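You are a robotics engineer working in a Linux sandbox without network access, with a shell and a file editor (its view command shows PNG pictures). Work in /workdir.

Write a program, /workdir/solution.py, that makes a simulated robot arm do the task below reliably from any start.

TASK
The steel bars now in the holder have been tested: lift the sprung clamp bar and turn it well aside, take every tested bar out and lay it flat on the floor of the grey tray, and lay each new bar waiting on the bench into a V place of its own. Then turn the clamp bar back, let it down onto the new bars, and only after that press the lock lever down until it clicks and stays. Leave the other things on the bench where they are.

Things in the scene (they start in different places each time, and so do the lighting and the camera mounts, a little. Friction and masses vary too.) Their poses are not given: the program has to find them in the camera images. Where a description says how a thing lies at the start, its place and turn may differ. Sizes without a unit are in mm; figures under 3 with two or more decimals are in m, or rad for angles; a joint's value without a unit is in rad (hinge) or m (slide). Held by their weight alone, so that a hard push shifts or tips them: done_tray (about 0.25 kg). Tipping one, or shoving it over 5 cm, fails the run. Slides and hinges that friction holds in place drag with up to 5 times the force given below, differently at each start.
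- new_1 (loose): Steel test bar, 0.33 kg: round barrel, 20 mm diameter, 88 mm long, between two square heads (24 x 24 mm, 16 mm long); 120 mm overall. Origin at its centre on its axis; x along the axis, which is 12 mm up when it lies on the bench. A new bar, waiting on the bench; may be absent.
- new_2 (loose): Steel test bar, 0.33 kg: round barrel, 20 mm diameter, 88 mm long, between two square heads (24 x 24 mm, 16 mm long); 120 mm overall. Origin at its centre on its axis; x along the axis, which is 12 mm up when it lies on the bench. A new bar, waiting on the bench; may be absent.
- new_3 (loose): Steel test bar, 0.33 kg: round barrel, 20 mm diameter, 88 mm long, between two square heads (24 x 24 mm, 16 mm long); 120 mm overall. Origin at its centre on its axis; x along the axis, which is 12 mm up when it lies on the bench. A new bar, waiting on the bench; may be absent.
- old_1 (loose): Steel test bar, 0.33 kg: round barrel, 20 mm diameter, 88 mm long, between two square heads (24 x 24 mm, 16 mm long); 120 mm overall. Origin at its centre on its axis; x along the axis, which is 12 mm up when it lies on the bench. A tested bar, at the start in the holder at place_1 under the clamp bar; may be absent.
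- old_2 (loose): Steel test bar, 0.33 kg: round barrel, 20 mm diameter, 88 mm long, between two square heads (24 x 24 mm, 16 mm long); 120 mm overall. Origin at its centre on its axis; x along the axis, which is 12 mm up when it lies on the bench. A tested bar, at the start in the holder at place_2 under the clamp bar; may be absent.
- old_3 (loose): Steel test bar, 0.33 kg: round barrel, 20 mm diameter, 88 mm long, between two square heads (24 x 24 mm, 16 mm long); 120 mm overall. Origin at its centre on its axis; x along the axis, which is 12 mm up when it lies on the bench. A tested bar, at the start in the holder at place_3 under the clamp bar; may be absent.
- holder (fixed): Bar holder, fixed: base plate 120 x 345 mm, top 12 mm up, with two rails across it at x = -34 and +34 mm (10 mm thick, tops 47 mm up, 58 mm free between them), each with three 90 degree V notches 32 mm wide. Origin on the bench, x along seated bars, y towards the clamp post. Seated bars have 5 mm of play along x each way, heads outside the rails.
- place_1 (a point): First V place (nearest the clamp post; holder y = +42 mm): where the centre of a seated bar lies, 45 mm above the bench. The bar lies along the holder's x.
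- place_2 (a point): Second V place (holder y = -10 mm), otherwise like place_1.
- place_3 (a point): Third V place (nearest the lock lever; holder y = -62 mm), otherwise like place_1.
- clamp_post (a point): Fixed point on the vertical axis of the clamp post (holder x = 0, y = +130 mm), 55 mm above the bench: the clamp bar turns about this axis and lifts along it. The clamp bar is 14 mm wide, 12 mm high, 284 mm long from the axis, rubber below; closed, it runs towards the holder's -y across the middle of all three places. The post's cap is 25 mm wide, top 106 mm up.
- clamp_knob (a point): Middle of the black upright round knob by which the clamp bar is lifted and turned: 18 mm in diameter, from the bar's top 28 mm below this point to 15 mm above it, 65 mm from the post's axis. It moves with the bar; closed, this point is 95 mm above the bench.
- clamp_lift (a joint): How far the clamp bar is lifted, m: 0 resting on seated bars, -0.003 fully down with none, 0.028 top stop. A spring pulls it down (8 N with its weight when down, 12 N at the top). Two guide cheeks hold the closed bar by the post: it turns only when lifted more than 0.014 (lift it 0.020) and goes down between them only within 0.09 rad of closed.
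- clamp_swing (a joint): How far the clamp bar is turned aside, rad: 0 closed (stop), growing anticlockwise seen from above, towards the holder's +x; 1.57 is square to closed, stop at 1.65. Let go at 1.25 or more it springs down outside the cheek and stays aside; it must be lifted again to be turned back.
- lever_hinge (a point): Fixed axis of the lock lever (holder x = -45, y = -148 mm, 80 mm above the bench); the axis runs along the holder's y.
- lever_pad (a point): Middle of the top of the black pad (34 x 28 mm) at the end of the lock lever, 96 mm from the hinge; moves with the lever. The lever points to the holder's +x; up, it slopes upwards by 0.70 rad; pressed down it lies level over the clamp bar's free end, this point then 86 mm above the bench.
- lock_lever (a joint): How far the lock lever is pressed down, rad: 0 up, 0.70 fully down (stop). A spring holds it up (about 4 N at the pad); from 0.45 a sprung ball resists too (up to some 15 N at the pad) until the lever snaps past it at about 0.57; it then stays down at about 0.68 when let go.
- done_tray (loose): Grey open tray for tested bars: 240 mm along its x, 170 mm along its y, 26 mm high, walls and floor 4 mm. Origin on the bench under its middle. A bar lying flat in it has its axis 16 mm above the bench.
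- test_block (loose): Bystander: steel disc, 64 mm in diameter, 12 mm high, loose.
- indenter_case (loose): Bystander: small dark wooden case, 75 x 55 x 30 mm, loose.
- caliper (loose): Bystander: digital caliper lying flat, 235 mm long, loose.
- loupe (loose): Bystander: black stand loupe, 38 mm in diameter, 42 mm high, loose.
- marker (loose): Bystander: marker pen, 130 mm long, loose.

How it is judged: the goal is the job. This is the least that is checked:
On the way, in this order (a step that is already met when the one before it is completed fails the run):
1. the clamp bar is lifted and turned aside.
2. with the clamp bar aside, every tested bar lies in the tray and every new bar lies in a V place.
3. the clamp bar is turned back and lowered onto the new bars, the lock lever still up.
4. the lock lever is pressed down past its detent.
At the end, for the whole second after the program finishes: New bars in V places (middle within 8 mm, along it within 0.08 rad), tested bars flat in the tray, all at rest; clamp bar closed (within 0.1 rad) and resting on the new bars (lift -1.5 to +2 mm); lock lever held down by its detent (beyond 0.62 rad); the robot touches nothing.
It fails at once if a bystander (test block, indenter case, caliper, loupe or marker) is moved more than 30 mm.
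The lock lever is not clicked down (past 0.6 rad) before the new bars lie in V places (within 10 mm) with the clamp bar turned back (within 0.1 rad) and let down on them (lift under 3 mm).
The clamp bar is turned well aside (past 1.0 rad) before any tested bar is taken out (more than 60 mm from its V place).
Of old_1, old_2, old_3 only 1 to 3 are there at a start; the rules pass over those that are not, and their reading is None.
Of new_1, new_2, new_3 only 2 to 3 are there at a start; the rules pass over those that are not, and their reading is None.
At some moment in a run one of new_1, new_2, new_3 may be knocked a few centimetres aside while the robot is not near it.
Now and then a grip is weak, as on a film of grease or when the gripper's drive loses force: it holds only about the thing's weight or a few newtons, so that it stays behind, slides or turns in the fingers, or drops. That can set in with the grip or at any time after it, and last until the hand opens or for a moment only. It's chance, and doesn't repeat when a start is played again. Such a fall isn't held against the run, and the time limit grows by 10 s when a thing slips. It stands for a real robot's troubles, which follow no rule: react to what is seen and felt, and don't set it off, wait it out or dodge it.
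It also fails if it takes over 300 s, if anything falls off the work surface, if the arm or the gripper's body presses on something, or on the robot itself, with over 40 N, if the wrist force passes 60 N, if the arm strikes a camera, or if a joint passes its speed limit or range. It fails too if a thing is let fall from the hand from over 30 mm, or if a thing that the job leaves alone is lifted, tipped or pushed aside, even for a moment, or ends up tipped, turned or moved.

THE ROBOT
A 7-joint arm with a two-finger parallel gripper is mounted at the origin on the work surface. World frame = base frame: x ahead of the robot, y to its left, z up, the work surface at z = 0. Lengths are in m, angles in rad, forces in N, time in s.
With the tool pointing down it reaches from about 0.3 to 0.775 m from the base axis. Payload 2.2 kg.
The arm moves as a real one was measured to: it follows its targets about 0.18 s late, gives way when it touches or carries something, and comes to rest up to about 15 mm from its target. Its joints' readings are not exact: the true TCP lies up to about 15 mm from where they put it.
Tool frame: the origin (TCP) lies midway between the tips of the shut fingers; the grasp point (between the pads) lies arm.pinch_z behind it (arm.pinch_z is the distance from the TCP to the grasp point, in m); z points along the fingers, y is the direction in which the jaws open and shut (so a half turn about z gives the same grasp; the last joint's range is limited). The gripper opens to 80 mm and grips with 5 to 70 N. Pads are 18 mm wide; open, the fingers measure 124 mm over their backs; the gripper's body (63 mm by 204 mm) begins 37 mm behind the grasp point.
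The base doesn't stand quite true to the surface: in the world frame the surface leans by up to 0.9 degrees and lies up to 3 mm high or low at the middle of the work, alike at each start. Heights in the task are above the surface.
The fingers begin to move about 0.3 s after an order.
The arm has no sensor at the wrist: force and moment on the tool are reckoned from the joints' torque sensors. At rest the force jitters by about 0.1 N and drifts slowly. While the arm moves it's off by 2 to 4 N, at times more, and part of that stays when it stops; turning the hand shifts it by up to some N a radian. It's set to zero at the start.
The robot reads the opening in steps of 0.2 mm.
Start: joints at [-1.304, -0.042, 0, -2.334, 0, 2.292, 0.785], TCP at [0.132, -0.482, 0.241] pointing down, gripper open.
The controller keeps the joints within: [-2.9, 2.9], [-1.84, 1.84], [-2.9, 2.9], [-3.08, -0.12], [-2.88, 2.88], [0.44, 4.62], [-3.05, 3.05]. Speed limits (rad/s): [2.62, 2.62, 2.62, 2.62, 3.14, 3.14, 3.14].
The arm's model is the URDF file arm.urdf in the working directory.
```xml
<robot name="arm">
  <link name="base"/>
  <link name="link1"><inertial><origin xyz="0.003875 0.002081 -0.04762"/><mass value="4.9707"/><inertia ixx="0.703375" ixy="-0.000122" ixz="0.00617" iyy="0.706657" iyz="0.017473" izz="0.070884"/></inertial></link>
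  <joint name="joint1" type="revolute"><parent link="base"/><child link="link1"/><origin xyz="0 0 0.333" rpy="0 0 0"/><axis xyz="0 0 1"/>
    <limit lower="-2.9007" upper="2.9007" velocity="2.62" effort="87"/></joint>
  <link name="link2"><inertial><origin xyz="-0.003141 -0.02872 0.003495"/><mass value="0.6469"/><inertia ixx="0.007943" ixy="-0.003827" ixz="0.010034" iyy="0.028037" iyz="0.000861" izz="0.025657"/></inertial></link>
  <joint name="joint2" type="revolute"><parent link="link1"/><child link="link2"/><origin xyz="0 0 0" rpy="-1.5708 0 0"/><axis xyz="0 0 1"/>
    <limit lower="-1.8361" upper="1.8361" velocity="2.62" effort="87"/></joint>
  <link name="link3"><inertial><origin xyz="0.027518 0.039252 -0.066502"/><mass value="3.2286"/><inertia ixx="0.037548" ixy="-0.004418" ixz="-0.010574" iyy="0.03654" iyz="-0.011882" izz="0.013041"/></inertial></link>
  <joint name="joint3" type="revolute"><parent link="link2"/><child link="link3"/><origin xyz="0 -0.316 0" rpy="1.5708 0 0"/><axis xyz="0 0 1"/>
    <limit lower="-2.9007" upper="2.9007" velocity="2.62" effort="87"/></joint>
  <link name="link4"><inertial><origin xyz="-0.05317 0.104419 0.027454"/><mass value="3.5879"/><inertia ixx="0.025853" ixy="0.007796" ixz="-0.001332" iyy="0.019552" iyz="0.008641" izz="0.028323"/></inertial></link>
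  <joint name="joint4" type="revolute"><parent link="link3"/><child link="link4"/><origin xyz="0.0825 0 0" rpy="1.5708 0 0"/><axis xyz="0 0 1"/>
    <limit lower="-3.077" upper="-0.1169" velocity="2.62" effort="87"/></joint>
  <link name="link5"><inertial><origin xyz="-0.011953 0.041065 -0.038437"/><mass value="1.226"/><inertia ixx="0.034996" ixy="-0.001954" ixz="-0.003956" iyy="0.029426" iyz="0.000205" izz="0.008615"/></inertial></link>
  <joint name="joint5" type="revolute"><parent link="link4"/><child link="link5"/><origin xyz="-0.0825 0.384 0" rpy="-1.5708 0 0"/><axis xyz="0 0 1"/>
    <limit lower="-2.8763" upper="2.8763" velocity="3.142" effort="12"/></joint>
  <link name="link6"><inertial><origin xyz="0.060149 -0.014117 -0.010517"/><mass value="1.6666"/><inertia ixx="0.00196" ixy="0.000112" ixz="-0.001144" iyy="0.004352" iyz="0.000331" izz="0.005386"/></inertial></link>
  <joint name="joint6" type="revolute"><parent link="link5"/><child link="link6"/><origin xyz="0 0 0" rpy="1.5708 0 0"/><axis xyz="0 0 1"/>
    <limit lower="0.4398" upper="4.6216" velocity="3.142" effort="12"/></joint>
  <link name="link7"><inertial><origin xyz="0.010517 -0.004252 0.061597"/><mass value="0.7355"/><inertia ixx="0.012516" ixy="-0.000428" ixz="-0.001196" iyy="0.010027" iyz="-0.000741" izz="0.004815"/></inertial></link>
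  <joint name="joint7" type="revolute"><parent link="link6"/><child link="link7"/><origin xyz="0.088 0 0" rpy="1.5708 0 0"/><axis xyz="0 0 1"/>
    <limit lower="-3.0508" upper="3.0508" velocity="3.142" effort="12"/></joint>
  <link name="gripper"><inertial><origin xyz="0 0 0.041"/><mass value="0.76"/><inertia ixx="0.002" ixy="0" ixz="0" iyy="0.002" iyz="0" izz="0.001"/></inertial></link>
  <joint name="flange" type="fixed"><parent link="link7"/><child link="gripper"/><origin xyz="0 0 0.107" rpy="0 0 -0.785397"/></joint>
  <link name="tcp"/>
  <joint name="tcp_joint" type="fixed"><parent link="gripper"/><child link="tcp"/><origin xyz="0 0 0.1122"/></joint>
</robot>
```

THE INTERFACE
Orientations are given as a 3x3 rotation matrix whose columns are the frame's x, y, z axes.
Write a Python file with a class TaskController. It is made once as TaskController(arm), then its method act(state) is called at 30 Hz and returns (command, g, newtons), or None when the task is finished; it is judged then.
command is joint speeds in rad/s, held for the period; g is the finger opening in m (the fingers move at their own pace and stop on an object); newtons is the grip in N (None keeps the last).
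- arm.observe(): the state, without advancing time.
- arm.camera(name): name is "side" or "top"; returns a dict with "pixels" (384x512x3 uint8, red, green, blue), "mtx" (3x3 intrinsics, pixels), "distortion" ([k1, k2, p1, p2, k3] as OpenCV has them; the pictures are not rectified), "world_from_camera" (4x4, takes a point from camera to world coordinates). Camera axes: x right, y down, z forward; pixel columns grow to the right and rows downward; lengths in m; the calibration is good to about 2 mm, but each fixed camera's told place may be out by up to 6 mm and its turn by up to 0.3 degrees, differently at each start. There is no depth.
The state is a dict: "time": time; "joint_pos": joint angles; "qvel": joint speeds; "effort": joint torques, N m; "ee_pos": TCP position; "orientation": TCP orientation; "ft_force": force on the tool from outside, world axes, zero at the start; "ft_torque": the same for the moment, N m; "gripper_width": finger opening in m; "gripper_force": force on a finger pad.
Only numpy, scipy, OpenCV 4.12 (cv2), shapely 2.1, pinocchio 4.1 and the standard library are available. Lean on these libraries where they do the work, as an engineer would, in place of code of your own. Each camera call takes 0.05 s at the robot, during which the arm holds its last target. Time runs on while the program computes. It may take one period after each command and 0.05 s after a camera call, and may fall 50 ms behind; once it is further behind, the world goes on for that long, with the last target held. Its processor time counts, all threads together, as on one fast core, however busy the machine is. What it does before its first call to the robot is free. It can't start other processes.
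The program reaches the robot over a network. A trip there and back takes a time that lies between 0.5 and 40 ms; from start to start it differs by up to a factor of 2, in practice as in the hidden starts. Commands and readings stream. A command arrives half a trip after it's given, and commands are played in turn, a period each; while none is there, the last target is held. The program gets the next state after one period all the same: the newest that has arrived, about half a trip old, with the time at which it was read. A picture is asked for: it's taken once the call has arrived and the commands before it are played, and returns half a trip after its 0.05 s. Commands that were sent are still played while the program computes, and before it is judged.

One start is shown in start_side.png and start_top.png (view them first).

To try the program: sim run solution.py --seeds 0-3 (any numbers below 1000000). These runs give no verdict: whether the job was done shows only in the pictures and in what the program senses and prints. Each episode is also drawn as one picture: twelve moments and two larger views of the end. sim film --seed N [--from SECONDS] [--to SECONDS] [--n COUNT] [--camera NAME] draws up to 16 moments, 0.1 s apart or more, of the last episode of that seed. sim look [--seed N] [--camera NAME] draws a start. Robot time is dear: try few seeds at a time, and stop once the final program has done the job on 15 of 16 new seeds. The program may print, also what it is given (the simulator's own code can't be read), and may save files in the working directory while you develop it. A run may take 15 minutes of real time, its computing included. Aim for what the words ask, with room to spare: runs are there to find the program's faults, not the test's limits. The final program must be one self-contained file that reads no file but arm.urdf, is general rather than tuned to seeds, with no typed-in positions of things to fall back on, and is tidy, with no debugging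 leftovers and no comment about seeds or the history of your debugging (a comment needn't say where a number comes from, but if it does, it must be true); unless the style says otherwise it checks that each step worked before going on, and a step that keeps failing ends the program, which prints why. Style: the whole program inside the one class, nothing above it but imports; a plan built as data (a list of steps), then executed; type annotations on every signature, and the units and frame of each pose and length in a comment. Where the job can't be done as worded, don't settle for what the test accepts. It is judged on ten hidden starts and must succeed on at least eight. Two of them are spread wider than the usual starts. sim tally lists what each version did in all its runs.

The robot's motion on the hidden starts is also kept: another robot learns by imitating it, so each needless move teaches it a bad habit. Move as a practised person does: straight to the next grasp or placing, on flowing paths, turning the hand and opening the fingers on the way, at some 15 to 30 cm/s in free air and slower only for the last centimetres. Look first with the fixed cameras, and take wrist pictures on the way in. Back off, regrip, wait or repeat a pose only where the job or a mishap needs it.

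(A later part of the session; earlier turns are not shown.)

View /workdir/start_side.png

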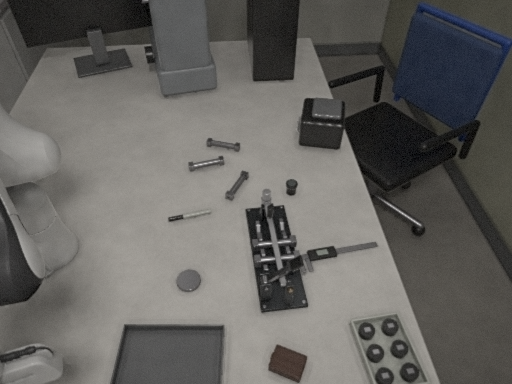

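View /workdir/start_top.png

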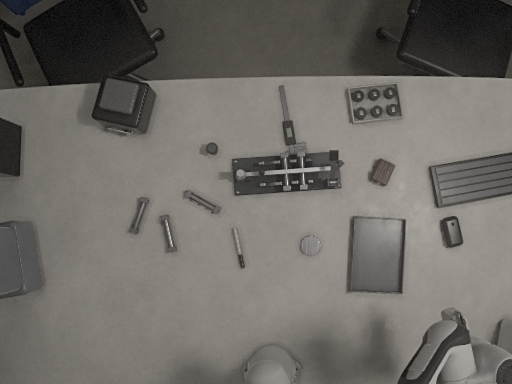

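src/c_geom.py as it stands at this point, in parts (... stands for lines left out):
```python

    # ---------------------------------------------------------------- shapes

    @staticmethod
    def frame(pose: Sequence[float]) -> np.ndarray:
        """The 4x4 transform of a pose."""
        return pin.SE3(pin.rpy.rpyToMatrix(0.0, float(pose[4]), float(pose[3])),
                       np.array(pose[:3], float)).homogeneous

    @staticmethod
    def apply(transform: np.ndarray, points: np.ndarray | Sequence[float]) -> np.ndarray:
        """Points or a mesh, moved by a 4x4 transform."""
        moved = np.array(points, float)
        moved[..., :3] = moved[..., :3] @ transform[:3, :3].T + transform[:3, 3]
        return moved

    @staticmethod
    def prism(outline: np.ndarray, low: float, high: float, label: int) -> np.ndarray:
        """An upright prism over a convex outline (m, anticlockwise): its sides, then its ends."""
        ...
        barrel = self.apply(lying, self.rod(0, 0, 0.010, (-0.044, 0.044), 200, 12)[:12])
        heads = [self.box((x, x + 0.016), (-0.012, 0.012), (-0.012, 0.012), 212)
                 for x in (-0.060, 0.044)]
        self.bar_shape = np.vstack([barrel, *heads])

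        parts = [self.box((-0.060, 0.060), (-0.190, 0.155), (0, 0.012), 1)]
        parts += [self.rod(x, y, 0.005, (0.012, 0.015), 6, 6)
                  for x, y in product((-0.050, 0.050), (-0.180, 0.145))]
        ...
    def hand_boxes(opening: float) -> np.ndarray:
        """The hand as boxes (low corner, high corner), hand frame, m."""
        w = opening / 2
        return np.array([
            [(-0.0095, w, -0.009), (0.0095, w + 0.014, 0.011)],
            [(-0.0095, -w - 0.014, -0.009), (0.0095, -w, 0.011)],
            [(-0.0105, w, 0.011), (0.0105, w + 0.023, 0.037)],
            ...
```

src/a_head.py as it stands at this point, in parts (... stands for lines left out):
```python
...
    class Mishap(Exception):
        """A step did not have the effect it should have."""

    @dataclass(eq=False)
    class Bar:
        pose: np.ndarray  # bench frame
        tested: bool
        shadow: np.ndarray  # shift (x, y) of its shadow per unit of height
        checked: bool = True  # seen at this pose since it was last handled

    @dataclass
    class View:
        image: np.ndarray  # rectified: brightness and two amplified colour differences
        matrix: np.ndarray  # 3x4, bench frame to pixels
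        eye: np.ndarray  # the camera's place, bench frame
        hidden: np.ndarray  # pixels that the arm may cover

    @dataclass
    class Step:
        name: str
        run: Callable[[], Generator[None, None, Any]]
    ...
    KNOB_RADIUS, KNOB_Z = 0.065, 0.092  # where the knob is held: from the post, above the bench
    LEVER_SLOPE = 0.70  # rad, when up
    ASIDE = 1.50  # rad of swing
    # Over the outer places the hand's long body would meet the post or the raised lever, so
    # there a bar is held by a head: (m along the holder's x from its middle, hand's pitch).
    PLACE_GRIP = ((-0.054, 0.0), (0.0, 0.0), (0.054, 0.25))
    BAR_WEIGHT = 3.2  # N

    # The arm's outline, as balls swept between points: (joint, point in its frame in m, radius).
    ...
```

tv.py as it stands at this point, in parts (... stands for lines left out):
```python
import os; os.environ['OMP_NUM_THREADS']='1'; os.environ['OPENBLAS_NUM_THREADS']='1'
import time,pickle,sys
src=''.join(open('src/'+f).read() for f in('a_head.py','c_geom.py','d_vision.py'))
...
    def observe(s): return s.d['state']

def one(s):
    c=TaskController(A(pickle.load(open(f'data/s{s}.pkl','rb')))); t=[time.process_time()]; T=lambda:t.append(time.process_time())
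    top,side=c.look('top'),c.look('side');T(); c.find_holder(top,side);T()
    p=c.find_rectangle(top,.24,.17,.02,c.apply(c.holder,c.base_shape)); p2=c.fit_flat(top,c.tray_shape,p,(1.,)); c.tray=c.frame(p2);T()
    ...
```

```bash
cd /workdir; python - <<'E'
import re
s=open('src/d_vision.py').read()
s=s.replace("        self.dbg = contrast, seen - pose\n","").replace("                self.dbg2.append(peak[0])\n","").replace("        self.g0=1 - cost(values) / np.array(rivals)\n","")
s=s.replace('''        ramps = (np.argwhere(used) / (height, width) - 0.5).astype(np.float32)
''','''        rows, columns = (np.argwhere(used) / max(height, width) - 0.5).astype(np.float32).T
        ramps = np.c_[rows, columns, rows * columns, rows ** 2, columns ** 2]
''').replace("np.eye(count + 2)","np.eye(count + 5)")
s=s.replace('''                if floor < 0.01:
                    cast = mesh.copy()
                    cast[..., :2] += (mesh[..., 2:3] - floor) * values[5:]
                    cast[..., 2:] = floor, 199
                    mesh = np.vstack([cast, mesh])
''','''                if floor < 0.008:
                    mesh = np.vstack([self.cast(mesh, values[5:], floor), mesh])
''').replace("(floor < 0.01)","(floor < 0.008)")
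s=s.replace('''        under = self.ground_mesh()
        under = under[np.linalg.norm(under[..., :2].mean(1) - bar.pose[:2], axis=1) < 0.27]
        over = np.vstack([self.apply(self.holder, self.holder_top(self.swing, self.lever)),
                          *[self.bar_mesh(other.pose) for other in self.bars
                            if np.linalg.norm(other.pose[:2] - bar.pose[:2]) > 0.02]])
''','''        tall = self.apply(self.holder, self.holder_top(self.swing, self.lever))
        under = np.vstack([self.cast(tall, self.light, 0.0), self.ground_mesh()])
        under = under[np.linalg.norm(under[..., :2].mean(1) - bar.pose[:2], axis=1) < 0.27]
        over = np.vstack([tall, *[self.bar_mesh(other.pose) for other in self.bars
                                  if other.state != "lost" and other is not bar]])
''')
s=s.replace('''            parts = []
            for view, compare''','''            parts = [(values[5:] - self.light) * 200 * self.light.any()]
            for view, compare''')
s=s.replace("self.Bar(values[:5], bar.tested, values[5:]), 1","self.Bar(values[:5], bar.tested, values[5:], \"seen\"), 1")
s=s.replace("True, np.zeros(2)) for i","True, np.zeros(2), \"seen\") for i")
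s=s.replace("    def fit_bar(",'''    @staticmethod
    def cast(mesh: np.ndarray, shadow: np.ndarray, floor: float) -> np.ndarray:
        """A mesh's shadow on a level floor at height `floor` (m)."""
        flat = mesh.copy()
        flat[..., :2] += (mesh[..., 2:3] - floor) * shadow
        flat[..., 2:] = floor, 199
        return flat

    def fit_bar(''')
s+='''
    def find_scene(self) -> None:
        """Finds the holder, the tray, the bars and the clutter while the arm is out of the way."""
        top = self.look("top")
        self.find_holder(top, self.look("side"))
        tray = self.find_rectangle(top, 0.240, 0.170, 0.02, self.apply(self.holder, self.base_shape))
        self.set_tray(self.fit_flat(top, self.tray_shape, tray, (1.0,)))

        views = top, self.look("side")
        rough = [pose for pose in self.bar_candidates(top, (0.45, 0.0), 0.6, 0.95)
                 if not self.within(self.holder, pose, 0.08, 0.20)
                 and not self.within(self.tray, pose, 0.14, 0.11)]
        ways = [0.7 * np.array([np.cos(way), np.sin(way)]) for way in np.arange(8) * np.pi / 4]
        trials = [self.fit_bar(views[:1], self.Bar(pose, False, np.zeros(2), "lost"), ways)
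                  for pose in rough[:2]]
        lit = [(rating, *bar.shadow) for bar, rating in trials if np.hypot(*bar.shadow) < 1.3]
        self.light = np.array(max(lit, default=(0, 0, 0))[1:])
        new = []
        for pose in rough[:7]:
            bar, rating = self.fit_bar(views, self.Bar(pose, False, self.light, "lost"), [self.light])
            self.note('start', pose.round(3), round(rating,2), bar.shadow.round(1))
            if rating > 0.4:
                new.append((rating, len(new), bar))
            if sum(entry[0] > 0.7 for entry in new) == 3:
                break
        new = [bar for rank, (rating, _, bar) in enumerate(sorted(new, reverse=True)[:3])
               if rank < 2 or rating > 0.62]
        if len(new) < 2:
            raise self.Mishap("fewer than two new bars are to be seen")
        self.bars += new
        self.parking = [bar.pose for bar in new]
        self.find_clutter(top)

    def set_tray(self, pose: np.ndarray) -> None:
        """Notes where the tray stands."""
        self.tray, self.tray_pose = self.frame(pose), pose
        self.ground = self.cloud(self.ground_mesh(), 0.005)

    def within(self, frame: np.ndarray, point: np.ndarray, x: float, y: float) -> bool:
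        """Whether a point (bench frame) lies within +-x and +-y (m) of a frame's origin."""
        return bool(np.all(np.abs(self.apply(np.linalg.inv(frame), point[:3])[:2]) < (x, y)))

    def find_clutter(self, top: View) -> None:
        """Points over everything else on the bench; dark things are taken to be the tall ones."""
        bright = top.image[..., 0].clip(1, 255).astype(np.uint8)
        ratio = bright / np.maximum(cv2.medianBlur(bright, 61), 0.7 * np.median(bright))
        known = np.vstack([self.ground_mesh(), self.apply(self.holder, self.holder_top(0.0, self.lever)),
                           *[self.bar_mesh(bar.pose) for bar in self.bars]])
        known = np.vstack([self.cast(known, self.light, 0.0), known])
        known = self.paint(top.hidden.copy(), top, known, np.zeros(2), 1)
        ratio[cv2.dilate(known, np.ones((7, 7))) > 0] = 1
        dark = (ratio < 0.6).astype(np.uint8)
        bulky = cv2.morphologyEx(cv2.morphologyEx(dark, cv2.MORPH_CLOSE, np.ones((5, 5))),
                                 cv2.MORPH_OPEN, np.ones((27, 27)))
        points = []
        for mask, heights in ((np.abs(ratio - 1) > 0.2, (0.012,)), (dark, (0.042,)), (bulky, (0.08, 0.12))):
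            for height in heights:
                plan, layout = self.plan_view(top, mask.astype(np.float32), (0.5, 0, min(height, 0.06)),
                                              0.0, 150, 0.008)
                rows, columns = np.nonzero(plan > 0.5)
                spots = (layout @ [columns, rows, np.ones_like(rows)])[:2]
                points.append(np.c_[spots.T, np.full(len(rows), height)])
        self.clutter = np.vstack(points)

    def search(self, views: Sequence[View], bar: Bar, radius: float) -> bool:
        """Looks for a bar within `radius` (m) of where it last was; tells whether it is found."""
        others = [other.pose for other in self.bars if other is not bar and other.state != "lost"]
        support = np.vstack([self.ground, *[self.apply(self.frame(pose), self.bar_cloud) for pose in others]])
        rough = [pose for pose in self.bar_candidates(views[0], bar.pose[:2], radius, 0.55)
                 if all(np.hypot(*(pose - other)[:2]) > 0.018 for other in others)]
        best, best_rating, last = None, 0.5, bar.pose
        for pose in rough[:10]:
            bar.pose = pose
            for shadows in ([self.light], ()):
                height = self.resting(bar.pose, support)[2]
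                sight = views[0].eye - bar.pose[:3]
                bar.pose = bar.pose + (*(sight * (height - bar.pose[2]) / sight[2]), 0, 0)
                bar.pose = self.resting(bar.pose, support)
                trial, rating = self.fit_bar(views[:1], bar, shadows)
                bar.pose = trial.pose
            flat = bar.pose[2] < 0.017 and abs(bar.pose[4]) < 0.01
            trial, rating = self.fit_bar(views, bar, free=(0, 1, 3) if flat else range(5))
            self.note('search', pose.round(3), trial.pose.round(3), round(rating,2))
            if rating > best_rating:
                best, best_rating = trial, rating
            if rating > 0.78:
                break
        bar.pose = last if best is None else best.pose
        bar.state = "lost" if best is None else "seen"
        return best is not None

    def inspect(self, views: Sequence[View], bars: Sequence[Bar]) -> None:
        """Checks that bars are where they are believed to be, and follows those that moved."""
        for bar in bars:
            raised = bar.pose[2] > 0.02
            seen, rating = self.fit_bar(views, bar, free=range(5) if raised else (0, 1, 3))
            self.note('inspect', len(views), bar.tested, bar.state, bar.pose.round(3), ((seen.pose-bar.pose)*1e3).round(1), round(rating,2))
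            if np.isnan(rating):
                continue
            moved = np.linalg.norm((seen.pose - bar.pose) * (1, 1, 1, 0.06, 0.06))
            if rating > 0.4 and bar.state == "placed":
                bar.pose, bar.state = seen.pose, "seen"
            elif rating < 0.3 or moved > 0.008:
                bar.state = "lost"
                if len(views) > 1:
                    self.search(views, bar, 0.07)

    def likeliest(self, views: Sequence[View], meshes: Sequence[np.ndarray], rest: np.ndarray) -> int:
        """Which of some meshes (holder frame) is in the pictures; `rest` is drawn beneath."""
        meshes = [self.apply(self.holder, mesh) for mesh in meshes]
        under = np.vstack([self.ground_mesh(), *[self.bar_mesh(bar.pose) for bar in self.bars],
                           self.apply(self.holder, rest)])
        comparers = [self.comparer(view, np.vstack(meshes), under, under[:0]) for view in views]
        costs = [sum(np.sum(compare(mesh) ** 2) for compare in comparers) for mesh in meshes]
        self.note('likeliest', np.argmin(costs), np.min(costs)/np.median(costs))
        return int(np.argmin(costs))

    def camera_slopes(self, point: np.ndarray) -> np.ndarray:
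        """2x6: how the top camera's error (m, rad) displaces what it sees at a point, in x and y."""
        ray = point - self.top_eye
        slopes = np.hstack([np.eye(3), -pin.skew(ray)])
        return (slopes - np.outer(ray / ray[2], slopes[2]))[:2]

    def register_hand(self, top: View, doubt: float) -> None:
        """Updates the top camera's error from the disc on the wrist, seen to `doubt` (m)."""
        pin.forwardKinematics(self.model, self.data, self.joints)
        wrist = self.bench_from_world @ self.data.oMi[6].homogeneous
        centre = self.apply(wrist, self.CAP_CENTRE)
        angles = np.linspace(0, 2 * np.pi, 48, endpoint=False)
        ways = np.c_[np.cos(angles), np.sin(angles)]
        ring = ways @ [[np.cos(self.CAP_SLOPE), -np.sin(self.CAP_SLOPE), 0], [0, 0, 1]]
        ring = self.project(top, self.apply(wrist, self.CAP_CENTRE + self.CAP_RADIUS * ring))
        expected, axes, _ = cv2.fitEllipse(ring.astype(np.float32))
        radii = np.arange(0.6, 1.35, 0.006) * np.mean(axes) / 2
        middle = np.array(expected)
        for _ in range(3):
            spots = (middle + ways[:, None] * radii[:, None]).astype(np.float32)
            profile = cv2.remap(top.image, spots, None, cv2.INTER_CUBIC)[..., 0]
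            rim = middle + ways * radii[(profile[:, 10:] - profile[:, :-10]).argmax(1) + 5, None]
            found, found_axes, _ = cv2.fitEllipse(rim.astype(np.float32))
            middle = np.array(found)
        if np.abs(np.subtract(found_axes, axes)).max() > 2.0:
            self.note('cap rejected', found_axes, axes)
            return
        per_metre = (self.project(top, centre + np.eye(3)[:2] * 0.001) - self.project(top, centre)).T / 0.001
        miss = np.linalg.solve(per_metre, expected - middle)
        self.top_eye = top.eye
        self.note('cap', centre.round(3), (miss*1e3).round(1), ((miss-self.camera_slopes(centre)@self.camera_error)*1e3).round(1))
        self.sightings.append(np.c_[self.camera_slopes(centre), miss] / doubt)
        system = np.vstack([np.c_[np.diag(1 / self.CAMERA_DOUBT), np.zeros(6)], *self.sightings])
        self.camera_error = np.linalg.lstsq(system[:, :6], system[:, 6], rcond=None)[0]
'''
s=s.replace("centre: Sequence[float], radius: float) -> list[np.ndarray]:","centre: Sequence[float], radius: float,\n                       least: float) -> list[np.ndarray]:").replace("score > 0.8)","score > least)")
open('src/d_vision.py','w').write(s)
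s=open('src/a_head.py').read()
s=s.replace('''        checked: bool = True  # seen at this pose since it was last handled''','''        state: str  # "seen" at this pose, "placed" there but not yet seen, "held" or "lost"''')
a=s.index("    # Over the outer places"); b=s.index("    BAR_WEIGHT")
s=s[:a]+'''
    # Ways to hold a bar: (m along it from its middle, pitch of the hand against it in rad).
    # Over the outer places the hand's long body would meet the post or the raised lever, so
    # there a bar has to be held by a head.
    GRIPS = ((0.0, 0.0), (0.055, 0.0), (-0.055, 0.0), (0.056, 0.25), (-0.056, -0.25))
    HOVER = 0.035  # m, length of the straight, slow part of each approach and retreat
    FAST, SLOW, CREEP = 0.27, 0.09, 0.04  # m/s
    GRIP_FORCE = 70.0  # N
'''+s[b:]
s=s.replace('''    @dataclass
    class Step:''','''    @dataclass
    class Transfer:
        source: np.ndarray  # the bar's pose before and after, turned to suit the hand's yaw
        target: np.ndarray
        along: float  # as in GRIPS
        lean: float
        cost: float

    @dataclass
    class Step:''')
open('src/a_head.py','w').write(s)
s=open('src/c_geom.py').read()
s=s.replace('''        self.bar_shape = np.vstack([barrel, *heads])
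''','''        self.bar_shape = np.vstack([barrel, *heads])
        self.bar_cloud = self.cloud(self.bar_shape)
''')
a=s.index("        return np.array([\n            [(-0.0095")
s=s[:a]+'''        fingers = [[(-0.0095, side * w + min(side * back, 0), low), (0.0095, side * w + max(side * back, 0), high)]
                   for side in (-1, 1)
                   for back, low, high in ((0.012, -0.009, 0.009), (0.017, 0.009, 0.018), (0.023, 0.018, 0.037))]
        return np.array([*fingers,
                         [(-0.023, -0.104, 0.037), (0.023, 0.104, 0.103)],
                         [(-0.044, -0.044, 0.095), (0.044, 0.044, 0.300)],
                         [(-0.034, -0.100, 0.120), (0.034, 0.0, 0.170)]])

    def obstacles(self, without: Bar | None = None) -> np.ndarray:
        """Points on the holder, the tray and the bars that lie about."""
        if self.tall[0] != (self.swing, self.lever):
            mesh = self.apply(self.holder, self.holder_top(self.swing, self.lever))
            self.tall = (self.swing, self.lever), self.cloud(mesh)
        return np.vstack([self.ground[self.ground[:, 2] > 0.011][::2], self.tall[1],
                          *[self.apply(self.frame(bar.pose), self.bar_cloud) for bar in self.bars
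                            if bar is not without and bar.state != "held"]])

    def clearance(self, pose: np.ndarray, boxes: np.ndarray, points: np.ndarray) -> float:
        """Least distance (m, at most 0.03) from boxes in a pose's frame to the points."""
        frame = self.frame(pose)
        local = (points - frame[:3, 3]) @ frame[:3, :3]
        local = local[((local > boxes.min((0, 1)) - 0.03) & (local < boxes.max((0, 1)) + 0.03)).all(1)]
        outside = np.maximum(boxes[:, :1] - local, local - boxes[:, 1:])
        distances = np.sqrt((outside.clip(0) ** 2).sum(2)) + outside.max(2).clip(None, 0)
        return float(distances.min(initial=0.03))
'''
open('src/c_geom.py','w').write(s)
E
cat > src/b_init.py <<'E'

    def __init__(self, arm: Any) -> None:
        cv2.setNumThreads(1)
        self.arm = arm
        self.model = pin.buildModelFromUrdf("arm.urdf")
        self.data = self.model.createData()
        self.tcp, self.flange = (self.model.getFrameId(name) for name in ("tcp", "gripper"))
        self.bench_from_world = pin.SE3(pin.exp3(self.BENCH_TILT),
                                        np.array([0, 0, self.BENCH_HEIGHT])).inverse().homogeneous
        self.hand_from_tcp = np.diag([1.0, -1.0, -1.0, 1.0])
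        self.hand_from_tcp[2, 3] = -arm.pinch_z
        self.build_shapes()

        # What is known of the scene.
        self.holder, self.holder_yaw = np.eye(4), 0.0  # bench frame
        self.tray, self.tray_pose = np.eye(4), np.zeros(5)  # bench frame
        self.swing, self.lever = 0.0, self.LEVER_SLOPE  # rad: clamp bar, lever above level
        self.bars: list[TaskController.Bar] = []
        self.parking: list[np.ndarray] = []  # free poses for a bar on the bench
        self.ground = self.clutter = np.empty((0, 3))  # points, bench frame
        self.tall: tuple[Any, np.ndarray] = (None, self.ground)  # the holder's top, as last sampled
        self.light = np.zeros(2)  # shift (x, y) of shadows per unit of height

        # What is known of the cameras.
        self.alignment = {"top": np.eye(4), "side": np.eye(4)}  # corrections, bench frame
        self.top_eye = np.array([0.0, 0.0, 1.0])  # m; matters only once the wrist was seen
        self.camera_error = np.zeros(6)  # top camera, true minus told: m, rad
        self.sightings: list[np.ndarray] = []
        self.shift = np.zeros(3)  # m, where the top camera sees the hand minus where it is

        # The arm.
        self.goal = np.zeros(5)  # hand pose that the smoothed path is heading for
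        self.forces: deque[np.ndarray] = deque(maxlen=8)  # N, world axes
        state = arm.observe()
        self.read(state)
        self.goal = self.hand.copy()
        self.recent = deque([self.goal] * 13, maxlen=13)  # the last goals, to be smoothed
        self.reference = self.joints.copy()  # rad, true joint angles on the smoothed path
        self.history = deque([(state["time"], self.reference)], maxlen=12)
        self.target = self.joints.copy()  # rad, what the servo was last told
        self.trim, self.push = np.zeros(7), np.zeros(7)  # N m, against offsets and friction
        self.load, self.felt_load = 0.0, 0.0  # N pulling the hand down: expected, and smoothed
        self.yielding = False  # in contact: sideways errors are not fought
        self.opening = 0.08  # m, ordered
        self.squeeze = self.GRIP_FORCE  # N, ordered
        self.held_width = 0.0  # m, of what is in the fingers
        self.job = self.run()

    def act(self, state: dict[str, Any]) -> tuple[np.ndarray, float, float] | None:
        """Advances the job by one control period."""
        self.read(state)
        try:
            next(self.job)
        except StopIteration:
            return None
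        return self.servo(), self.opening, self.squeeze
E
cat > src/e_motion.py <<'E'

    # ---------------------------------------------------------------- the arm

    def read(self, state: dict[str, Any]) -> None:
        """Takes in a state."""
        self.time, self.width = state["time"], state["gripper_width"]
        self.pad_force, self.moment = state["gripper_force"], state["ft_torque"]
        self.forces.append(np.asarray(state["ft_force"]))
        self.joints, self.joint_speeds = state["joint_pos"] + self.JOINT_OFFSET, state["qvel"]
        pin.framesForwardKinematics(self.model, self.data, self.joints)
        hand = (self.bench_from_world @ self.data.oMf[self.tcp].homogeneous
                @ np.linalg.inv(self.hand_from_tcp))
        _, pitch, yaw = pin.rpy.matrixToRpy(hand[:3, :3])
        yaw = self.goal[3] + (yaw - self.goal[3] + np.pi) % (2 * np.pi) - np.pi
        self.hand = np.array([*(hand[:3, 3] + self.shift), yaw, pitch])

    def solve(self, pose: np.ndarray, joints: np.ndarray) -> np.ndarray:
        """Joint angles near `joints` for a hand pose, keeping the elbow upright."""
        wanted = (np.linalg.inv(self.bench_from_world) @ self.frame(pose - (*self.shift, 0, 0))
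                  @ self.hand_from_tcp)
        for _ in range(3):
            pin.framesForwardKinematics(self.model, self.data, joints)
            now = self.data.oMf[self.tcp]
            error = np.r_[wanted[:3, 3] - now.translation, pin.log3(wanted[:3, :3] @ now.rotation.T)]
            jacobian = pin.computeFrameJacobian(self.model, self.data, joints, self.tcp,
                                                pin.LOCAL_WORLD_ALIGNED)
            system = np.vstack([jacobian, 0.02 * np.eye(7)[2], 0.02 * np.eye(7)])
            step = np.linalg.lstsq(system, np.r_[error, -0.02 * joints[2], np.zeros(7)], rcond=None)[0]
            joints = np.clip(joints + step, self.model.lowerPositionLimit + 0.07,
                             self.model.upperPositionLimit - 0.07)
        return joints

    def servo(self) -> np.ndarray:
        """Joint speeds that keep the soft, sticky arm on the smoothed path."""
        self.recent.append(self.goal.copy())
        pose = np.average(self.recent, axis=0, weights=np.hanning(len(self.recent) + 2)[1:-1])
        self.shift[:2] += 0.2 * (-self.camera_slopes(pose[:3]) @ self.camera_error - self.shift[:2])
        reference = self.solve(pose, self.reference)
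        speeds = (reference - self.reference) / self.PERIOD
        self.reference = reference
        self.history.append((self.time, reference))
        times, path = zip(*self.history)
        error = np.array([np.interp(self.time - self.LAG, times, angles)
                          for angles in np.transpose(path)]) - self.joints

        flange, tcp = (pin.computeFrameJacobian(self.model, self.data, self.joints, frame,
                                                pin.LOCAL_WORLD_ALIGNED).copy()
                       for frame in (self.flange, self.tcp))
        stiffness = np.diag(self.JOINT_STIFFNESS) + flange.T * self.TOOL_STIFFNESS @ flange
        damping = np.diag(self.JOINT_DAMPING) + flange.T * self.TOOL_DAMPING @ flange
        self.push += 0.4 * (0.85 * self.FRICTION * np.tanh((speeds + 5 * error) / 0.03) - self.push)
        rate = 0.0 if self.yielding else 1.5 / (1 + (np.linalg.norm(speeds[:6]) / 0.3) ** 2)
        self.trim = np.clip(self.trim + rate * self.PERIOD * stiffness @ error, -self.FRICTION, self.FRICTION)
        self.felt_load += 0.2 * (self.load - self.felt_load)
        torque = damping @ speeds + self.push + self.trim - self.SAG + tcp[2] * self.felt_load
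        target = reference + np.linalg.solve(stiffness, torque) + 0.5 * error
        target = np.clip(target, self.model.lowerPositionLimit + 0.04, self.model.upperPositionLimit - 0.04)
        limit = 0.8 * self.model.velocityLimit
        command = np.clip((target - self.target) / self.PERIOD, -limit, limit)
        self.target = self.target + command * self.PERIOD
        return command

    def force(self) -> np.ndarray:
        """The force on the hand (N, world axes), over the last two readings."""
        return (self.forces[-1] + self.forces[-2]) / 2

    def halt(self) -> None:
        """Stays where the hand is now."""
        self.goal = self.hand.copy()
        self.recent.extend([self.goal] * len(self.recent))

    def watch(self, limit: float) -> None:
        """Raises if what was held is gone or the force on the hand passes `limit` (N)."""
        if self.width < self.held_width - 0.008:
            self.held_width = self.load = 0.0
            raise self.Mishap("it slipped out of the fingers")
        if np.linalg.norm(self.force() + (0, 0, self.felt_load)) > limit:
            self.halt()
            raise self.Mishap("the hand met something")

    def glide(self, poses: Sequence[np.ndarray], speed: float, limit: float = 22.0,
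              until: Callable[[], bool] | None = None) -> Motion:
        """Leads the hand through poses at `speed` (m/s); it follows about 0.3 s behind.

        Returns whether `until` ended the move early. `limit` is as for watch().
        """
        path = np.vstack([self.goal, *poses])
        legs = np.linalg.norm(np.diff(path, axis=0) * (1, 1, 1, 0.16, 0.2), axis=1)
        marks = np.r_[0, np.cumsum(legs + 1e-9)]
        for mark in np.linspace(0, marks[-1], int(marks[-1] / speed / self.PERIOD) + 2)[1:]:
            self.goal = np.array([np.interp(mark, marks, values) for values in path.T])
            yield
            self.watch(limit)
            if until and until():
                return True
        return False

    def settle(self, limit: float = 22.0, until: Callable[[], bool] | None = None) -> Motion:
        """Lets the hand catch up with its goal, or come to rest against something."""
        for count in range(30):
            yield
            self.watch(limit)
            if until and until():
                return True
            if count > 11 and np.abs(self.joint_speeds).max() < 0.025:
                break
        return False

    @staticmethod
    def raised(pose: np.ndarray, height: float) -> np.ndarray:
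        """A pose `height` (m) above another."""
        return pose + (0, 0, height, 0, 0)

    def arch(self, start: np.ndarray, end: np.ndarray, boxes: np.ndarray) -> np.ndarray:
        """Hand poses on a low arch that leaves and arrives along the hand and clears the scene."""
        points = np.vstack([self.obstacles(), self.clutter])
        points = points[points[:, 2] > min(start[2], end[2]) - 0.05]
        t = np.linspace(0, 1, 25)[:, None]
        blend = np.hstack([(1 - t) ** 3, 3 * t * (1 - t) ** 2, 3 * t ** 2 * (1 - t), t ** 3])
        ups = [np.r_[self.frame(pose)[:3, 2], 0, 0] for pose in (start, end)]
        rooms = [self.clearance(pose, boxes, points) - 0.004 for pose in (start, end)]
        span = np.linalg.norm((end - start)[:2])
        rises = np.clip(0.15 * span + np.array([0.4, -0.4]) * (end[2] - start[2]), 0, None)
        for _ in range(12):
            path = blend @ [start, start + rises[0] * ups[0], end + rises[1] * ups[1], end]
            reach = np.linalg.norm(path[:, :2], axis=1, keepdims=True)
            path[:, :2] *= np.maximum(1, min(0.32, reach[0, 0], reach[-1, 0]) / reach)
            lacks = np.zeros(len(path))
            for i in range(2, len(path) - 2):
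                wanted = min(0.022, *[room + 0.15 * np.linalg.norm((path[i] - pose)[:2])
                                      for room, pose in zip(rooms, (start, end))])
                lacks[i] = max(0.0, wanted - self.clearance(path[i], boxes, points))
            if not lacks.any():
                break
            share = (lacks @ blend[:, 1:3]) ** 2
            rises = rises + (0.015 + 1.2 * lacks.max()) * share / share.max()
        return path

    def travel(self, pose: np.ndarray, opening: float | None = None,
               cargo: np.ndarray | None = None) -> Motion:
        """Moves to HOVER above a pose, setting the fingers' `opening` (m) on the way.

        `cargo` is a box round what is carried, hand frame.
        """
        boxes = self.hand_boxes(opening or self.width)
        boxes = boxes if cargo is None else np.vstack([boxes, [cargo]])
        start = self.raised(self.goal, self.HOVER * (self.goal[2] < 0.15))
        path = self.arch(start, self.raised(pose, self.HOVER), boxes)
        yield from self.fingers_done()
        self.yielding = False
        yield from self.glide([start], 1.4 * self.SLOW)
        yield from self.glide(path[:7], self.FAST)
        self.opening = opening or self.opening
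        yield from self.glide(path[7:], self.FAST)

    def fingers_done(self) -> Motion:
        """Waits until the fingers have opened as ordered, or have closed on something."""
        widths: deque[float] = deque(maxlen=3)
        for _ in range(60):
            widths.append(self.width)
            if self.opening > 0:
                if self.width > self.opening - 0.005:
                    return
            elif self.held_width or self.width < 0.004 or (
                    len(widths) == 3 and np.ptp(widths) < 0.0005 and self.pad_force > 0.5):
                return
            yield

    def approach(self, pose: np.ndarray) -> Motion:
        """Comes down the last centimetres with open fingers and orders them shut."""
        calm = np.mean(self.forces, axis=0)[2]

        def touched() -> bool:
            return self.force()[2] > calm + 7

        early = yield from self.glide([self.raised(pose, 0.01)], self.SLOW, until=touched)
        early = early or (yield from self.glide([pose], 0.7 * self.SLOW, until=touched))
        for count in range(14):
            early = early or touched()
            if early:
                self.halt()
                if self.hand[2] > pose[2] + 0.007:
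                    raise self.Mishap("the fingers came down on something")
                break
            if count == 5:
                self.opening, self.squeeze = 0.0, self.GRIP_FORCE
            yield
        self.opening, self.squeeze, self.yielding = 0.0, self.GRIP_FORCE, True

    def confirm_grip(self, width: float) -> Motion:
        """Waits for the fingers to close and checks that they hold something `width` (m) wide."""
        yield from self.fingers_done()
        if not width - 0.006 < self.width < width + 0.006:
            raise self.Mishap(f"the fingers closed to {self.width * 1000:.0f} mm")
        self.held_width = self.width
        self.goal = np.r_[self.hand[:2], self.goal[2:]]

    def release(self, opening: float) -> Motion:
        """Stops pressing and orders the fingers open (m)."""
        self.halt()
        self.opening, self.held_width, self.load = opening, 0.0, 0.0
        for _ in range(3):
            yield
E
cat > src/f_task.py <<'E'

    # ---------------------------------------------------------------- bars

    def place_of(self, bar: Bar) -> int | None:
        """The V place in which a bar is seated, if any."""
        x, y, z = self.apply(np.linalg.inv(self.holder), bar.pose[:3])
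        place = int(np.argmin(np.abs(np.subtract(self.PLACE_Y, y))))
        seated = (abs(x) < 0.007 and abs(y - self.PLACE_Y[place]) < 0.005 and z < self.SEAT_Z + 0.004
                  and abs(np.sin(bar.pose[3] - self.holder_yaw)) < 0.07 and abs(bar.pose[4]) < 0.07)
        return place if seated else None

    def is_done(self, bar: Bar) -> bool:
        """Whether a bar lies where the job wants it."""
        if bar.state == "lost":
            return False
        if not bar.tested:
            return self.place_of(bar) is not None
        ends = self.apply(self.frame(bar.pose), [(-0.055, 0, 0), (0.055, 0, 0)])
        return all(self.within(self.tray, end, 0.116, 0.081) and end[2] < 0.023 for end in ends)

    def hand_on(self, pose: np.ndarray, along: float, lean: float, rise: float = 0.002) -> np.ndarray:
        """The hand's pose on a bar: `along` it and `rise` above its axis (m), pitched by `lean`."""
        return np.array([*self.apply(self.frame(pose), (along, 0, rise)), pose[3], pose[4] + lean])

    @staticmethod
    def half_turns(pose: np.ndarray) -> list[np.ndarray]:
        """A pose and its twins, half turns apart, as far as the last joint can take the hand."""
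        twins = [np.array([*pose[:3], pose[3] + k * np.pi, pose[4] * (-1) ** k]) for k in range(-3, 4)]
        return [twin for twin in twins if abs(np.arctan2(pose[1], pose[0]) + np.pi / 4 - twin[3]) < 2.7]

    @staticmethod
    def thickness(along: float) -> float:
        """Of a bar (m), `along` (m) from its middle."""
        return 0.024 if abs(along) > 0.04 else 0.020

    def transfers(self, bar: Bar, targets: Sequence[np.ndarray]) -> list[Transfer | None]:
        """For each target pose the best way to move a bar there, or None if the hand has no room."""
        solid = self.obstacles(without=bar)

        def options(pose: np.ndarray, along: float, lean: float, play: float) -> list[tuple[np.ndarray, float]]:
            boxes = self.hand_boxes(self.thickness(along) + play)
            near = solid[np.abs(solid[:, :2] - pose[:2]).max(1) < 0.19]
            rated = []
            for twin in self.half_turns(pose):
                hand = self.hand_on(twin, along, lean)
                room = min(self.clearance(self.raised(hand, height), boxes, near) for height in (0, self.HOVER))
                if room > -0.002:
                    spare = self.clearance(hand, boxes, self.clutter)
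                    far = max(0.0, np.hypot(*self.apply(self.frame(hand), (0, 0, 0.2))[:2]) - 0.74)
                    rated.append((twin, 400 * max(0.0, 0.009 - room) + 300 * max(0.0, 0.012 - spare) + 200 * far))
            return rated

        best: list[TaskController.Transfer | None] = [None] * len(targets)
        for along, lean in self.GRIPS:
            sources = options(bar.pose, along, lean, 0.016)
            for i, pose in enumerate(targets if sources else ()):
                for (source, first), (target, second) in product(sources, options(pose, along, lean, 0.012)):
                    cost = (first + second + 1.5 * (along != 0) + 0.5 * (lean != 0)
                            + 0.6 * abs(source[3] - self.goal[3]) + 0.8 * abs(target[3] - source[3]))
                    if best[i] is None or cost < best[i].cost:
                        best[i] = self.Transfer(source, target, along, lean, cost)
        return best

    def free_poses(self, bar: Bar, poses: Sequence[np.ndarray], room: float) -> list[np.ndarray]:
        """Those poses at which a bar would lie `room` (m) clear of the other bars."""
        others = np.vstack([np.empty((0, 3)), *[self.apply(self.frame(other.pose), self.bar_cloud)
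                                                for other in self.bars if other is not bar]])
        return [pose for pose in poses if self.clearance(pose, self.BAR_BOX[None], others) > room]

    def tray_poses(self, bar: Bar) -> list[np.ndarray]:
        """Free poses across the tray, which leave room for the fingers on both sides."""
        lanes = [np.array([*self.apply(self.tray, (x, 0, 0.016)), self.tray_pose[3] + np.pi / 2, 0])
                 for x in (0.0, -0.062, 0.062, -0.031, 0.031, -0.078, 0.078)]
        return (self.free_poses(bar, lanes, 0.029) or self.free_poses(bar, lanes, 0.012))[:2]

    def pick(self, bar: Bar, transfer: Transfer) -> Motion:
        """Grips a bar. Returns how it is held (along, lean, rise), or None if it has moved."""
        pose = self.hand_on(transfer.source, transfer.along, transfer.lean)
        thickness = self.thickness(transfer.along)
        yield from self.travel(pose, thickness + (0.016 if pose[2] > 0.03 else 0.022))
        if bar.pose[2] < 0.014:
            self.inspect([self.look("side")], [bar])
            if bar.state == "lost":
                return None
        bar.state = "held"
        yield from self.approach(pose)
        self.check_scene()
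        yield from self.confirm_grip(thickness)
        along, _, rise = self.apply(np.linalg.inv(self.frame(transfer.source)), self.hand[:3])
        self.note('grip', ((self.hand-pose)*1e3).round(1), self.width)
        self.load = self.BAR_WEIGHT
        return along, self.hand[4] - transfer.source[4], rise

    def lower(self, pose: np.ndarray) -> Motion:
        """Lowers what is held until it rests. Returns how far (m) above `pose` that was."""
        calm = np.mean(self.forces, axis=0)[2]

        def touched() -> bool:
            return self.force()[2] > calm + 9

        stopped = yield from self.glide([self.raised(pose, 0.010)], self.SLOW, until=touched)
        stopped = stopped or (yield from self.glide([self.raised(pose, 0.002)], self.CREEP, until=touched))
        self.yielding, self.load = True, 0.0
        stopped = stopped or (yield from self.glide([self.raised(pose, -0.004)], self.CREEP, until=touched))
        if not stopped:
            yield from self.settle(until=touched)
        self.note('lower', stopped, ((self.hand-pose)*1e3).round(1), (self.force()).round(1), round(calm,1), self.moment.round(2))
        return self.hand[2] - pose[2]

    def move_bar(self, bar: Bar, place: int | None) -> Motion:
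        """Takes a bar to a V place, or to the tray if `place` is None."""
        targets = self.tray_poses(bar) if place is None else self.free_poses(bar, [self.seat(place)], 0.005)
        ways = [way for way in self.transfers(bar, targets) if way]
        ways = ways or [way for way in self.transfers(bar, self.free_poses(bar, self.parking, 0.025)) if way]
        if not ways:
            raise self.Mishap("the hand has no room to take the bar")
        transfer = ways[np.argmin([way.cost for way in ways])]
        self.note('transfer', transfer.source.round(3), transfer.target.round(3), transfer.along, transfer.lean, round(transfer.cost,1))
        grip = yield from self.pick(bar, transfer)
        if grip is None:
            return
        pose = self.hand_on(transfer.target, *grip)
        in_hand = np.linalg.inv(self.frame(pose)) @ self.frame(transfer.target)
        corners = self.apply(in_hand, list(product(*self.BAR_BOX.T)))
        yield from self.travel(pose, cargo=np.array([corners.min(0), corners.max(0)]))
        gap = yield from self.lower(pose)
        if gap > 0.004:
            raise self.Mishap("the bar came to rest too high")
        yield from self.release(self.width + 0.012)
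        self.check_scene()
        bar.pose, bar.state = transfer.target, "placed"

    def check_scene(self) -> None:
        """Looks at the wrist and at the bars that still matter, while the fingers move."""
        top = self.look("top")
        self.register_hand(top, 0.0007)
        bars = [bar for bar in self.bars if bar.state == "placed"
                or (bar.state == "seen" and not bar.tested and not self.is_done(bar))]
        if bars:
            self.inspect([top, self.look("side")], bars)

    # ---------------------------------------------------------------- clamp and lever

    def knob_pose(self, swing: float, lift: float, yaw: float) -> np.ndarray:
        """The hand on the knob (swing in rad, lift in m); `yaw` is the hand's at swing 0."""
        local = self.POST + (self.KNOB_RADIUS * np.sin(swing), -self.KNOB_RADIUS * np.cos(swing),
                             self.KNOB_Z + lift)
        return np.array([*self.apply(self.holder, local), yaw + swing, 0])

    def hand_swing(self) -> float:
        """The clamp bar's swing (rad), going by the hand on its knob."""
        x, y, _ = self.apply(np.linalg.inv(self.holder), self.hand[:3]) - self.POST
        return float(np.arctan2(x, -y))

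    def turn_clamp(self, swing: float) -> Motion:
        """Lifts the clamp bar by its knob, turns it to `swing` (rad) and lets it down."""
        start = self.swing
        lift = 0.0 if start < 0.09 else -0.003 if start > 1.25 else 0.014
        twins = self.half_turns(self.knob_pose((start + swing) / 2, 0, self.holder_yaw + np.pi / 2))
        yaws = [twin[3] - (start + swing) / 2 for twin in twins]
        yaws = [yaw for yaw in yaws if -1.7 < yaw - self.holder_yaw < 1.7]
        yaw = yaws[np.argmin(np.abs(np.add(yaws, start) - self.goal[3]))]
        grip = self.knob_pose(start, lift, yaw)
        yield from self.travel(grip, 0.046)
        if not self.sightings:
            yield from self.glide([self.raised(grip, 0.018)], 0.6 * self.SLOW)
            self.register_hand(self.look("top"), 0.002)
        yield from self.approach(grip)
        self.check_scene()
        if swing == 0 and not all(self.is_done(bar) for bar in self.bars):
            yield from self.release(0.036)
            return
        yield from self.confirm_grip(0.018)
        self.note('knob', ((self.hand-grip)*1e3).round(1), self.width, self.force().round(1))
        offset = (self.hand - grip) * (0.5, 0.5, 1, 0, 0)

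        def on_knob(angle: float, height: float) -> np.ndarray:
            return self.knob_pose(angle, height, yaw) + offset

        def lifted() -> bool:
            return self.hand[2] > on_knob(0, 0.015)[2]

        self.load = self.CLAMP_PULL
        yield from self.glide([on_knob(start, 0.023)], 0.8 * self.SLOW)
        for _ in range(30):
            if lifted():
                break
            yield from self.glide([self.raised(self.goal, 0.0003)], self.SLOW)
        else:
            raise self.Mishap("the clamp bar does not come up")
        end = swing if swing else -0.02
        yield from self.glide([on_knob(angle, 0.023) for angle in np.linspace(start, end, 16)[1:]], 0.20, 18.0)
        for _ in range(25):
            if abs(self.hand_swing() - swing) < 0.12:
                break
            yield from self.glide([self.goal], self.SLOW, 18.0)
        rest = on_knob(swing, -0.003 if swing else 0.0)
        self.note('turned', self.hand_swing(), ((self.hand-rest)*1e3).round(1), self.force().round(1))
        yield from self.glide([self.raised(rest, 0.004)], 0.7 * self.SLOW)
        self.load = 0.0
        yield from self.glide([rest], self.CREEP)
        yield from self.settle()
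        self.swing, gap = self.hand_swing(), self.hand[2] - rest[2]
        self.note('down', self.hand_swing(), ((self.hand-rest)*1e3).round(1), self.force().round(1))
        if abs(self.swing - swing) > (0.2 if swing else 0.08) or gap > 0.003:
            raise self.Mishap("the clamp bar did not come down in its place")
        yield from self.release(0.036)

    def press_lever(self) -> Motion:
        """Presses the lock lever down with shut fingertips, then rises and looks at it."""
        def on_pad(slope: float) -> np.ndarray:
            pad = self.apply(self.frame((*self.HINGE, 0, -slope)), (0.094, 0, 0.006))
            tips = pad + (0, 0, self.arm.pinch_z + 0.008 * np.tan(max(slope, 0)))
            return np.array([*self.apply(self.holder, tips), yaw, 0])

        def down() -> bool:
            return self.hand[2] < on_pad(0.05)[2]

        yaw = self.holder_yaw + np.pi / 2
        yaw += np.pi * np.clip(np.round((self.goal[3] - yaw) / np.pi), -1, 0)
        yield from self.travel(self.raised(on_pad(self.LEVER_SLOPE), -0.02), 0.001)
        yield from self.glide([on_pad(self.LEVER_SLOPE)], self.SLOW)
        self.yielding, self.load = True, -4.0
        yield from self.glide([on_pad(slope) for slope in np.linspace(self.LEVER_SLOPE, 0.25, 6)], self.SLOW)
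        yield from self.glide([on_pad(slope) for slope in np.linspace(0.25, 0.0, 4)], 1.5 * self.CREEP, 30.0)
        yield from self.glide([self.raised(self.goal, -0.035)], self.CREEP, 30.0, down)
        self.note('pressed', ((self.hand-on_pad(0))*1e3).round(1), self.force().round(1))
        self.halt()
        self.load = 0.0
        yield from self.glide([self.raised(on_pad(0.0), 0.085)], 1.8 * self.SLOW, 40.0)
        yield from self.settle()
        self.look_at_lever([self.look("side")])
        if self.lever > 0.1:
            raise self.Mishap("the lock lever did not stay down")

    def look_at_lever(self, views: Sequence[View]) -> None:
        """Sees whether the lever is up or down."""
        slopes = 0.02, self.LEVER_SLOPE
        self.lever = slopes[self.likeliest(views, [self.lever_mesh(slope) for slope in slopes],
                                           self.holder_top(self.swing, None))]

    # ---------------------------------------------------------------- the job

    def survey(self, spot: np.ndarray, attempt: int) -> Motion:
        """Moves the arm out of the way of a spot (bench frame) and takes stock of the scene."""
        bearing = np.arctan2(spot[1], spot[0])
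        side = -np.sign(bearing) if abs(bearing) > 0.35 else (-1) ** attempt
        bearing = bearing + side * (1.0 + 0.15 * attempt)
        yaw = np.clip(self.goal[3], bearing - 1.8, bearing + 3.3)
        yield from self.travel(np.array([0.36 * np.cos(bearing), 0.36 * np.sin(bearing), 0.16, yaw, 0]), 0.04)
        yield from self.settle()
        views = self.look("top"), self.look("side")
        self.set_tray(self.fit_flat(views[0], self.tray_shape, self.tray_pose, (1.0,)))
        self.inspect(views, [bar for bar in self.bars if bar.state != "lost"])
        for bar in self.bars:
            if bar.state == "lost" and not self.search(views, bar, 0.15) and not self.search(views, bar, 0.4):
                raise self.Mishap("a bar is not to be found")

    def plan(self) -> list[Step]:
        """The steps that remain, given what is known of the scene."""
        steps = [self.Step("find a bar again", partial(self.survey, bar.pose, self.failures["find a bar again"]))
                 for bar in self.bars if bar.state == "lost"]
        waiting = [bar for bar in self.bars if not self.is_done(bar)]
        if waiting and self.swing < 1.25:
            steps.append(self.Step("turn the clamp bar aside", partial(self.turn_clamp, self.ASIDE)))
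        steps += [self.Step("lay a tested bar in the tray", partial(self.move_bar, bar, None))
                  for bar in waiting if bar.tested]
        steps += [self.Step("seat a new bar", self.seat_next) for bar in waiting if not bar.tested]
        if waiting or self.swing > 0.08:
            steps.append(self.Step("close the clamp bar", partial(self.turn_clamp, 0.0)))
        if self.lever > 0.1:
            steps.append(self.Step("press the lock lever", self.press_lever))
        return steps

    def seat_next(self) -> Motion:
        """Shares the free V places out among the waiting new bars, and seats one of them."""
        new = [bar for bar in self.bars if not bar.tested]
        waiting = [bar for bar in new if not self.is_done(bar)]
        places = [place for place in range(3) if place not in [self.place_of(bar) for bar in new]]
        costs = np.array([[way.cost if way else 100.0
                           for way in self.transfers(bar, [self.seat(place) for place in places])]
                          for bar in waiting])
        rows, columns = linear_sum_assignment(costs)
        in_the_way = np.array([self.within(self.holder, waiting[row].pose, 0.1, 0.2) for row in rows])
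        first = np.argmin(costs[rows, columns] - 1000 * in_the_way)
        yield from self.move_bar(waiting[rows[first]], places[columns[first]])

    def run(self) -> Motion:
        """Executes the plan step by step, planning anew whenever the scene turns out different."""
        self.failures = Counter()
        try:
            self.find_scene()
        except self.Mishap as mishap:
            print(f"Stopped before moving: {mishap}.")
            return
        while steps := self.plan():
            step = steps[0]
            self.note('STEP', step.name)
            try:
                yield from step.run()
            except self.Mishap as mishap:
                print(f"Could not {step.name}: {mishap}.")
                return
        print("Done: the new bars are clamped and locked, the tested ones lie in the tray.")
E
sed -i 's/^    BAR_WEIGHT = 3.2  # N/    BAR_WEIGHT, CLAMP_PULL = 3.2, 11.0  # N\n    BAR_BOX = np.array([(-0.060, -0.012, -0.012), (0.060, 0.012, 0.012)])  # m, its own frame/' src/a_head.py
cat > src/z_dev.py <<'E'

    def note(self, *a):
        print('%.1f' % self.time, *a)

np.set_printoptions(suppress=True, linewidth=200)
Base = TaskController
class TaskController(Base):
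    def __init__(self, arm):
        import time
        self.log=[]; self.shots=[]; outer=self; self.clock=time.process_time
        class W:
            pinch_z=arm.pinch_z
            def observe(s): return arm.observe()
            def camera(s,n):
                a=arm.observe(); c=arm.camera(n); outer.shots.append(dict(name=n,shot=c,before=a,state=arm.observe(),swing=outer.swing,bars=[(b.pose.copy(),b.state) for b in outer.bars],shift=outer.shift.copy())); return c
        super().__init__(W())
    def act(self,s):
        try: r=self.inject(s)
        except Exception:
            import traceback; print(traceback.format_exc()); r=None
        if r is None:
            import pickle
            pickle.dump(dict(log=self.log,shots=self.shots,holder=self.holder,tray=self.tray,err=self.camera_error,align=self.alignment),open('data/run_%d.pkl'%(abs(self.shots[0]['shot']['world_from_camera'][:3,3].sum())*1e6%1e5),'wb'))
        else: self.log.append(dict(s,hand=self.hand.copy(),goal=self.goal.copy(),ref=np.average(self.recent,axis=0,weights=np.hanning(len(self.recent)+2)[1:-1]),cmd=r[0],g=r[1],trim=self.trim.copy(),load=self.felt_load))
        return r
    def inject(self,s): return super().act(s)
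E
cat > build.sh <<'E'
cat src/a_head.py src/b_init.py src/c_geom.py src/d_vision.py src/e_motion.py src/f_task.py > /tmp/all.py
cat /tmp/all.py src/z_dev.py > dev.py
grep -v 'self.note(' /tmp/all.py > solution.py
E
sh build.sh
cat > tv.py <<'E'
import os; os.environ['OMP_NUM_THREADS']='1'; os.environ['OPENBLAS_NUM_THREADS']='1'
import time,pickle,sys,io,contextlib,cv2,numpy as np
from dev import Base
class A:
    pinch_z=.0088
    def __init__(s,d,k=0): s.d=d; s.k=k
    def camera(s,n): return s.d[n][s.k] if isinstance(s.d[n],list) else s.d[n]
    def observe(s): return s.d['state']
def one(s):
    c=Base(A(pickle.load(open(f'data/s{s}.pkl','rb')))); N=[]; c.note=lambda *a:N.append(a[2]); t=time.process_time(); c.find_scene(); t=time.process_time()-t
    top=c.look('top'); im=cv2.cvtColor(cv2.resize(top.image[...,0].clip(0,255).astype(np.uint8),None,fx=3,fy=3,interpolation=cv2.INTER_CUBIC),cv2.COLOR_GRAY2BGR)
    for p in c.clutter: cv2.circle(im,(c.project(top,p)*3+1).astype(int),1,(0,255,0) if p[2]<.02 else (255,0,0) if p[2]<.05 else (0,255,255),-1)
    for b in c.bars:
        for k in(17,23): cv2.polylines(im,[(c.project(top,c.bar_mesh(b.pose)[k])*3+1).round().astype(np.int32)],1,(0,0,255))
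    cv2.polylines(im,[(c.project(top,c.apply(c.tray,[(.12,.085,.026),(-.12,.085,.026),(-.12,-.085,.026),(.12,-.085,.026)]))*3+1).round().astype(np.int32)],1,(0,0,255))
    return f'{s} {t:.1f}s {c.light.round(1)} new {sum(not b.tested for b in c.bars)} {np.array(N)}',im[200:1000,200:1400]
if __name__=='__main__':
  from multiprocessing import Pool
  R=Pool(4).map(one,range(16))
  for r in R: print(r[0])
  cv2.imwrite('z.png',np.vstack([np.hstack([R[i][1] for i in k]) for k in((8,12),(5,13))]))
E
python tv.py
```

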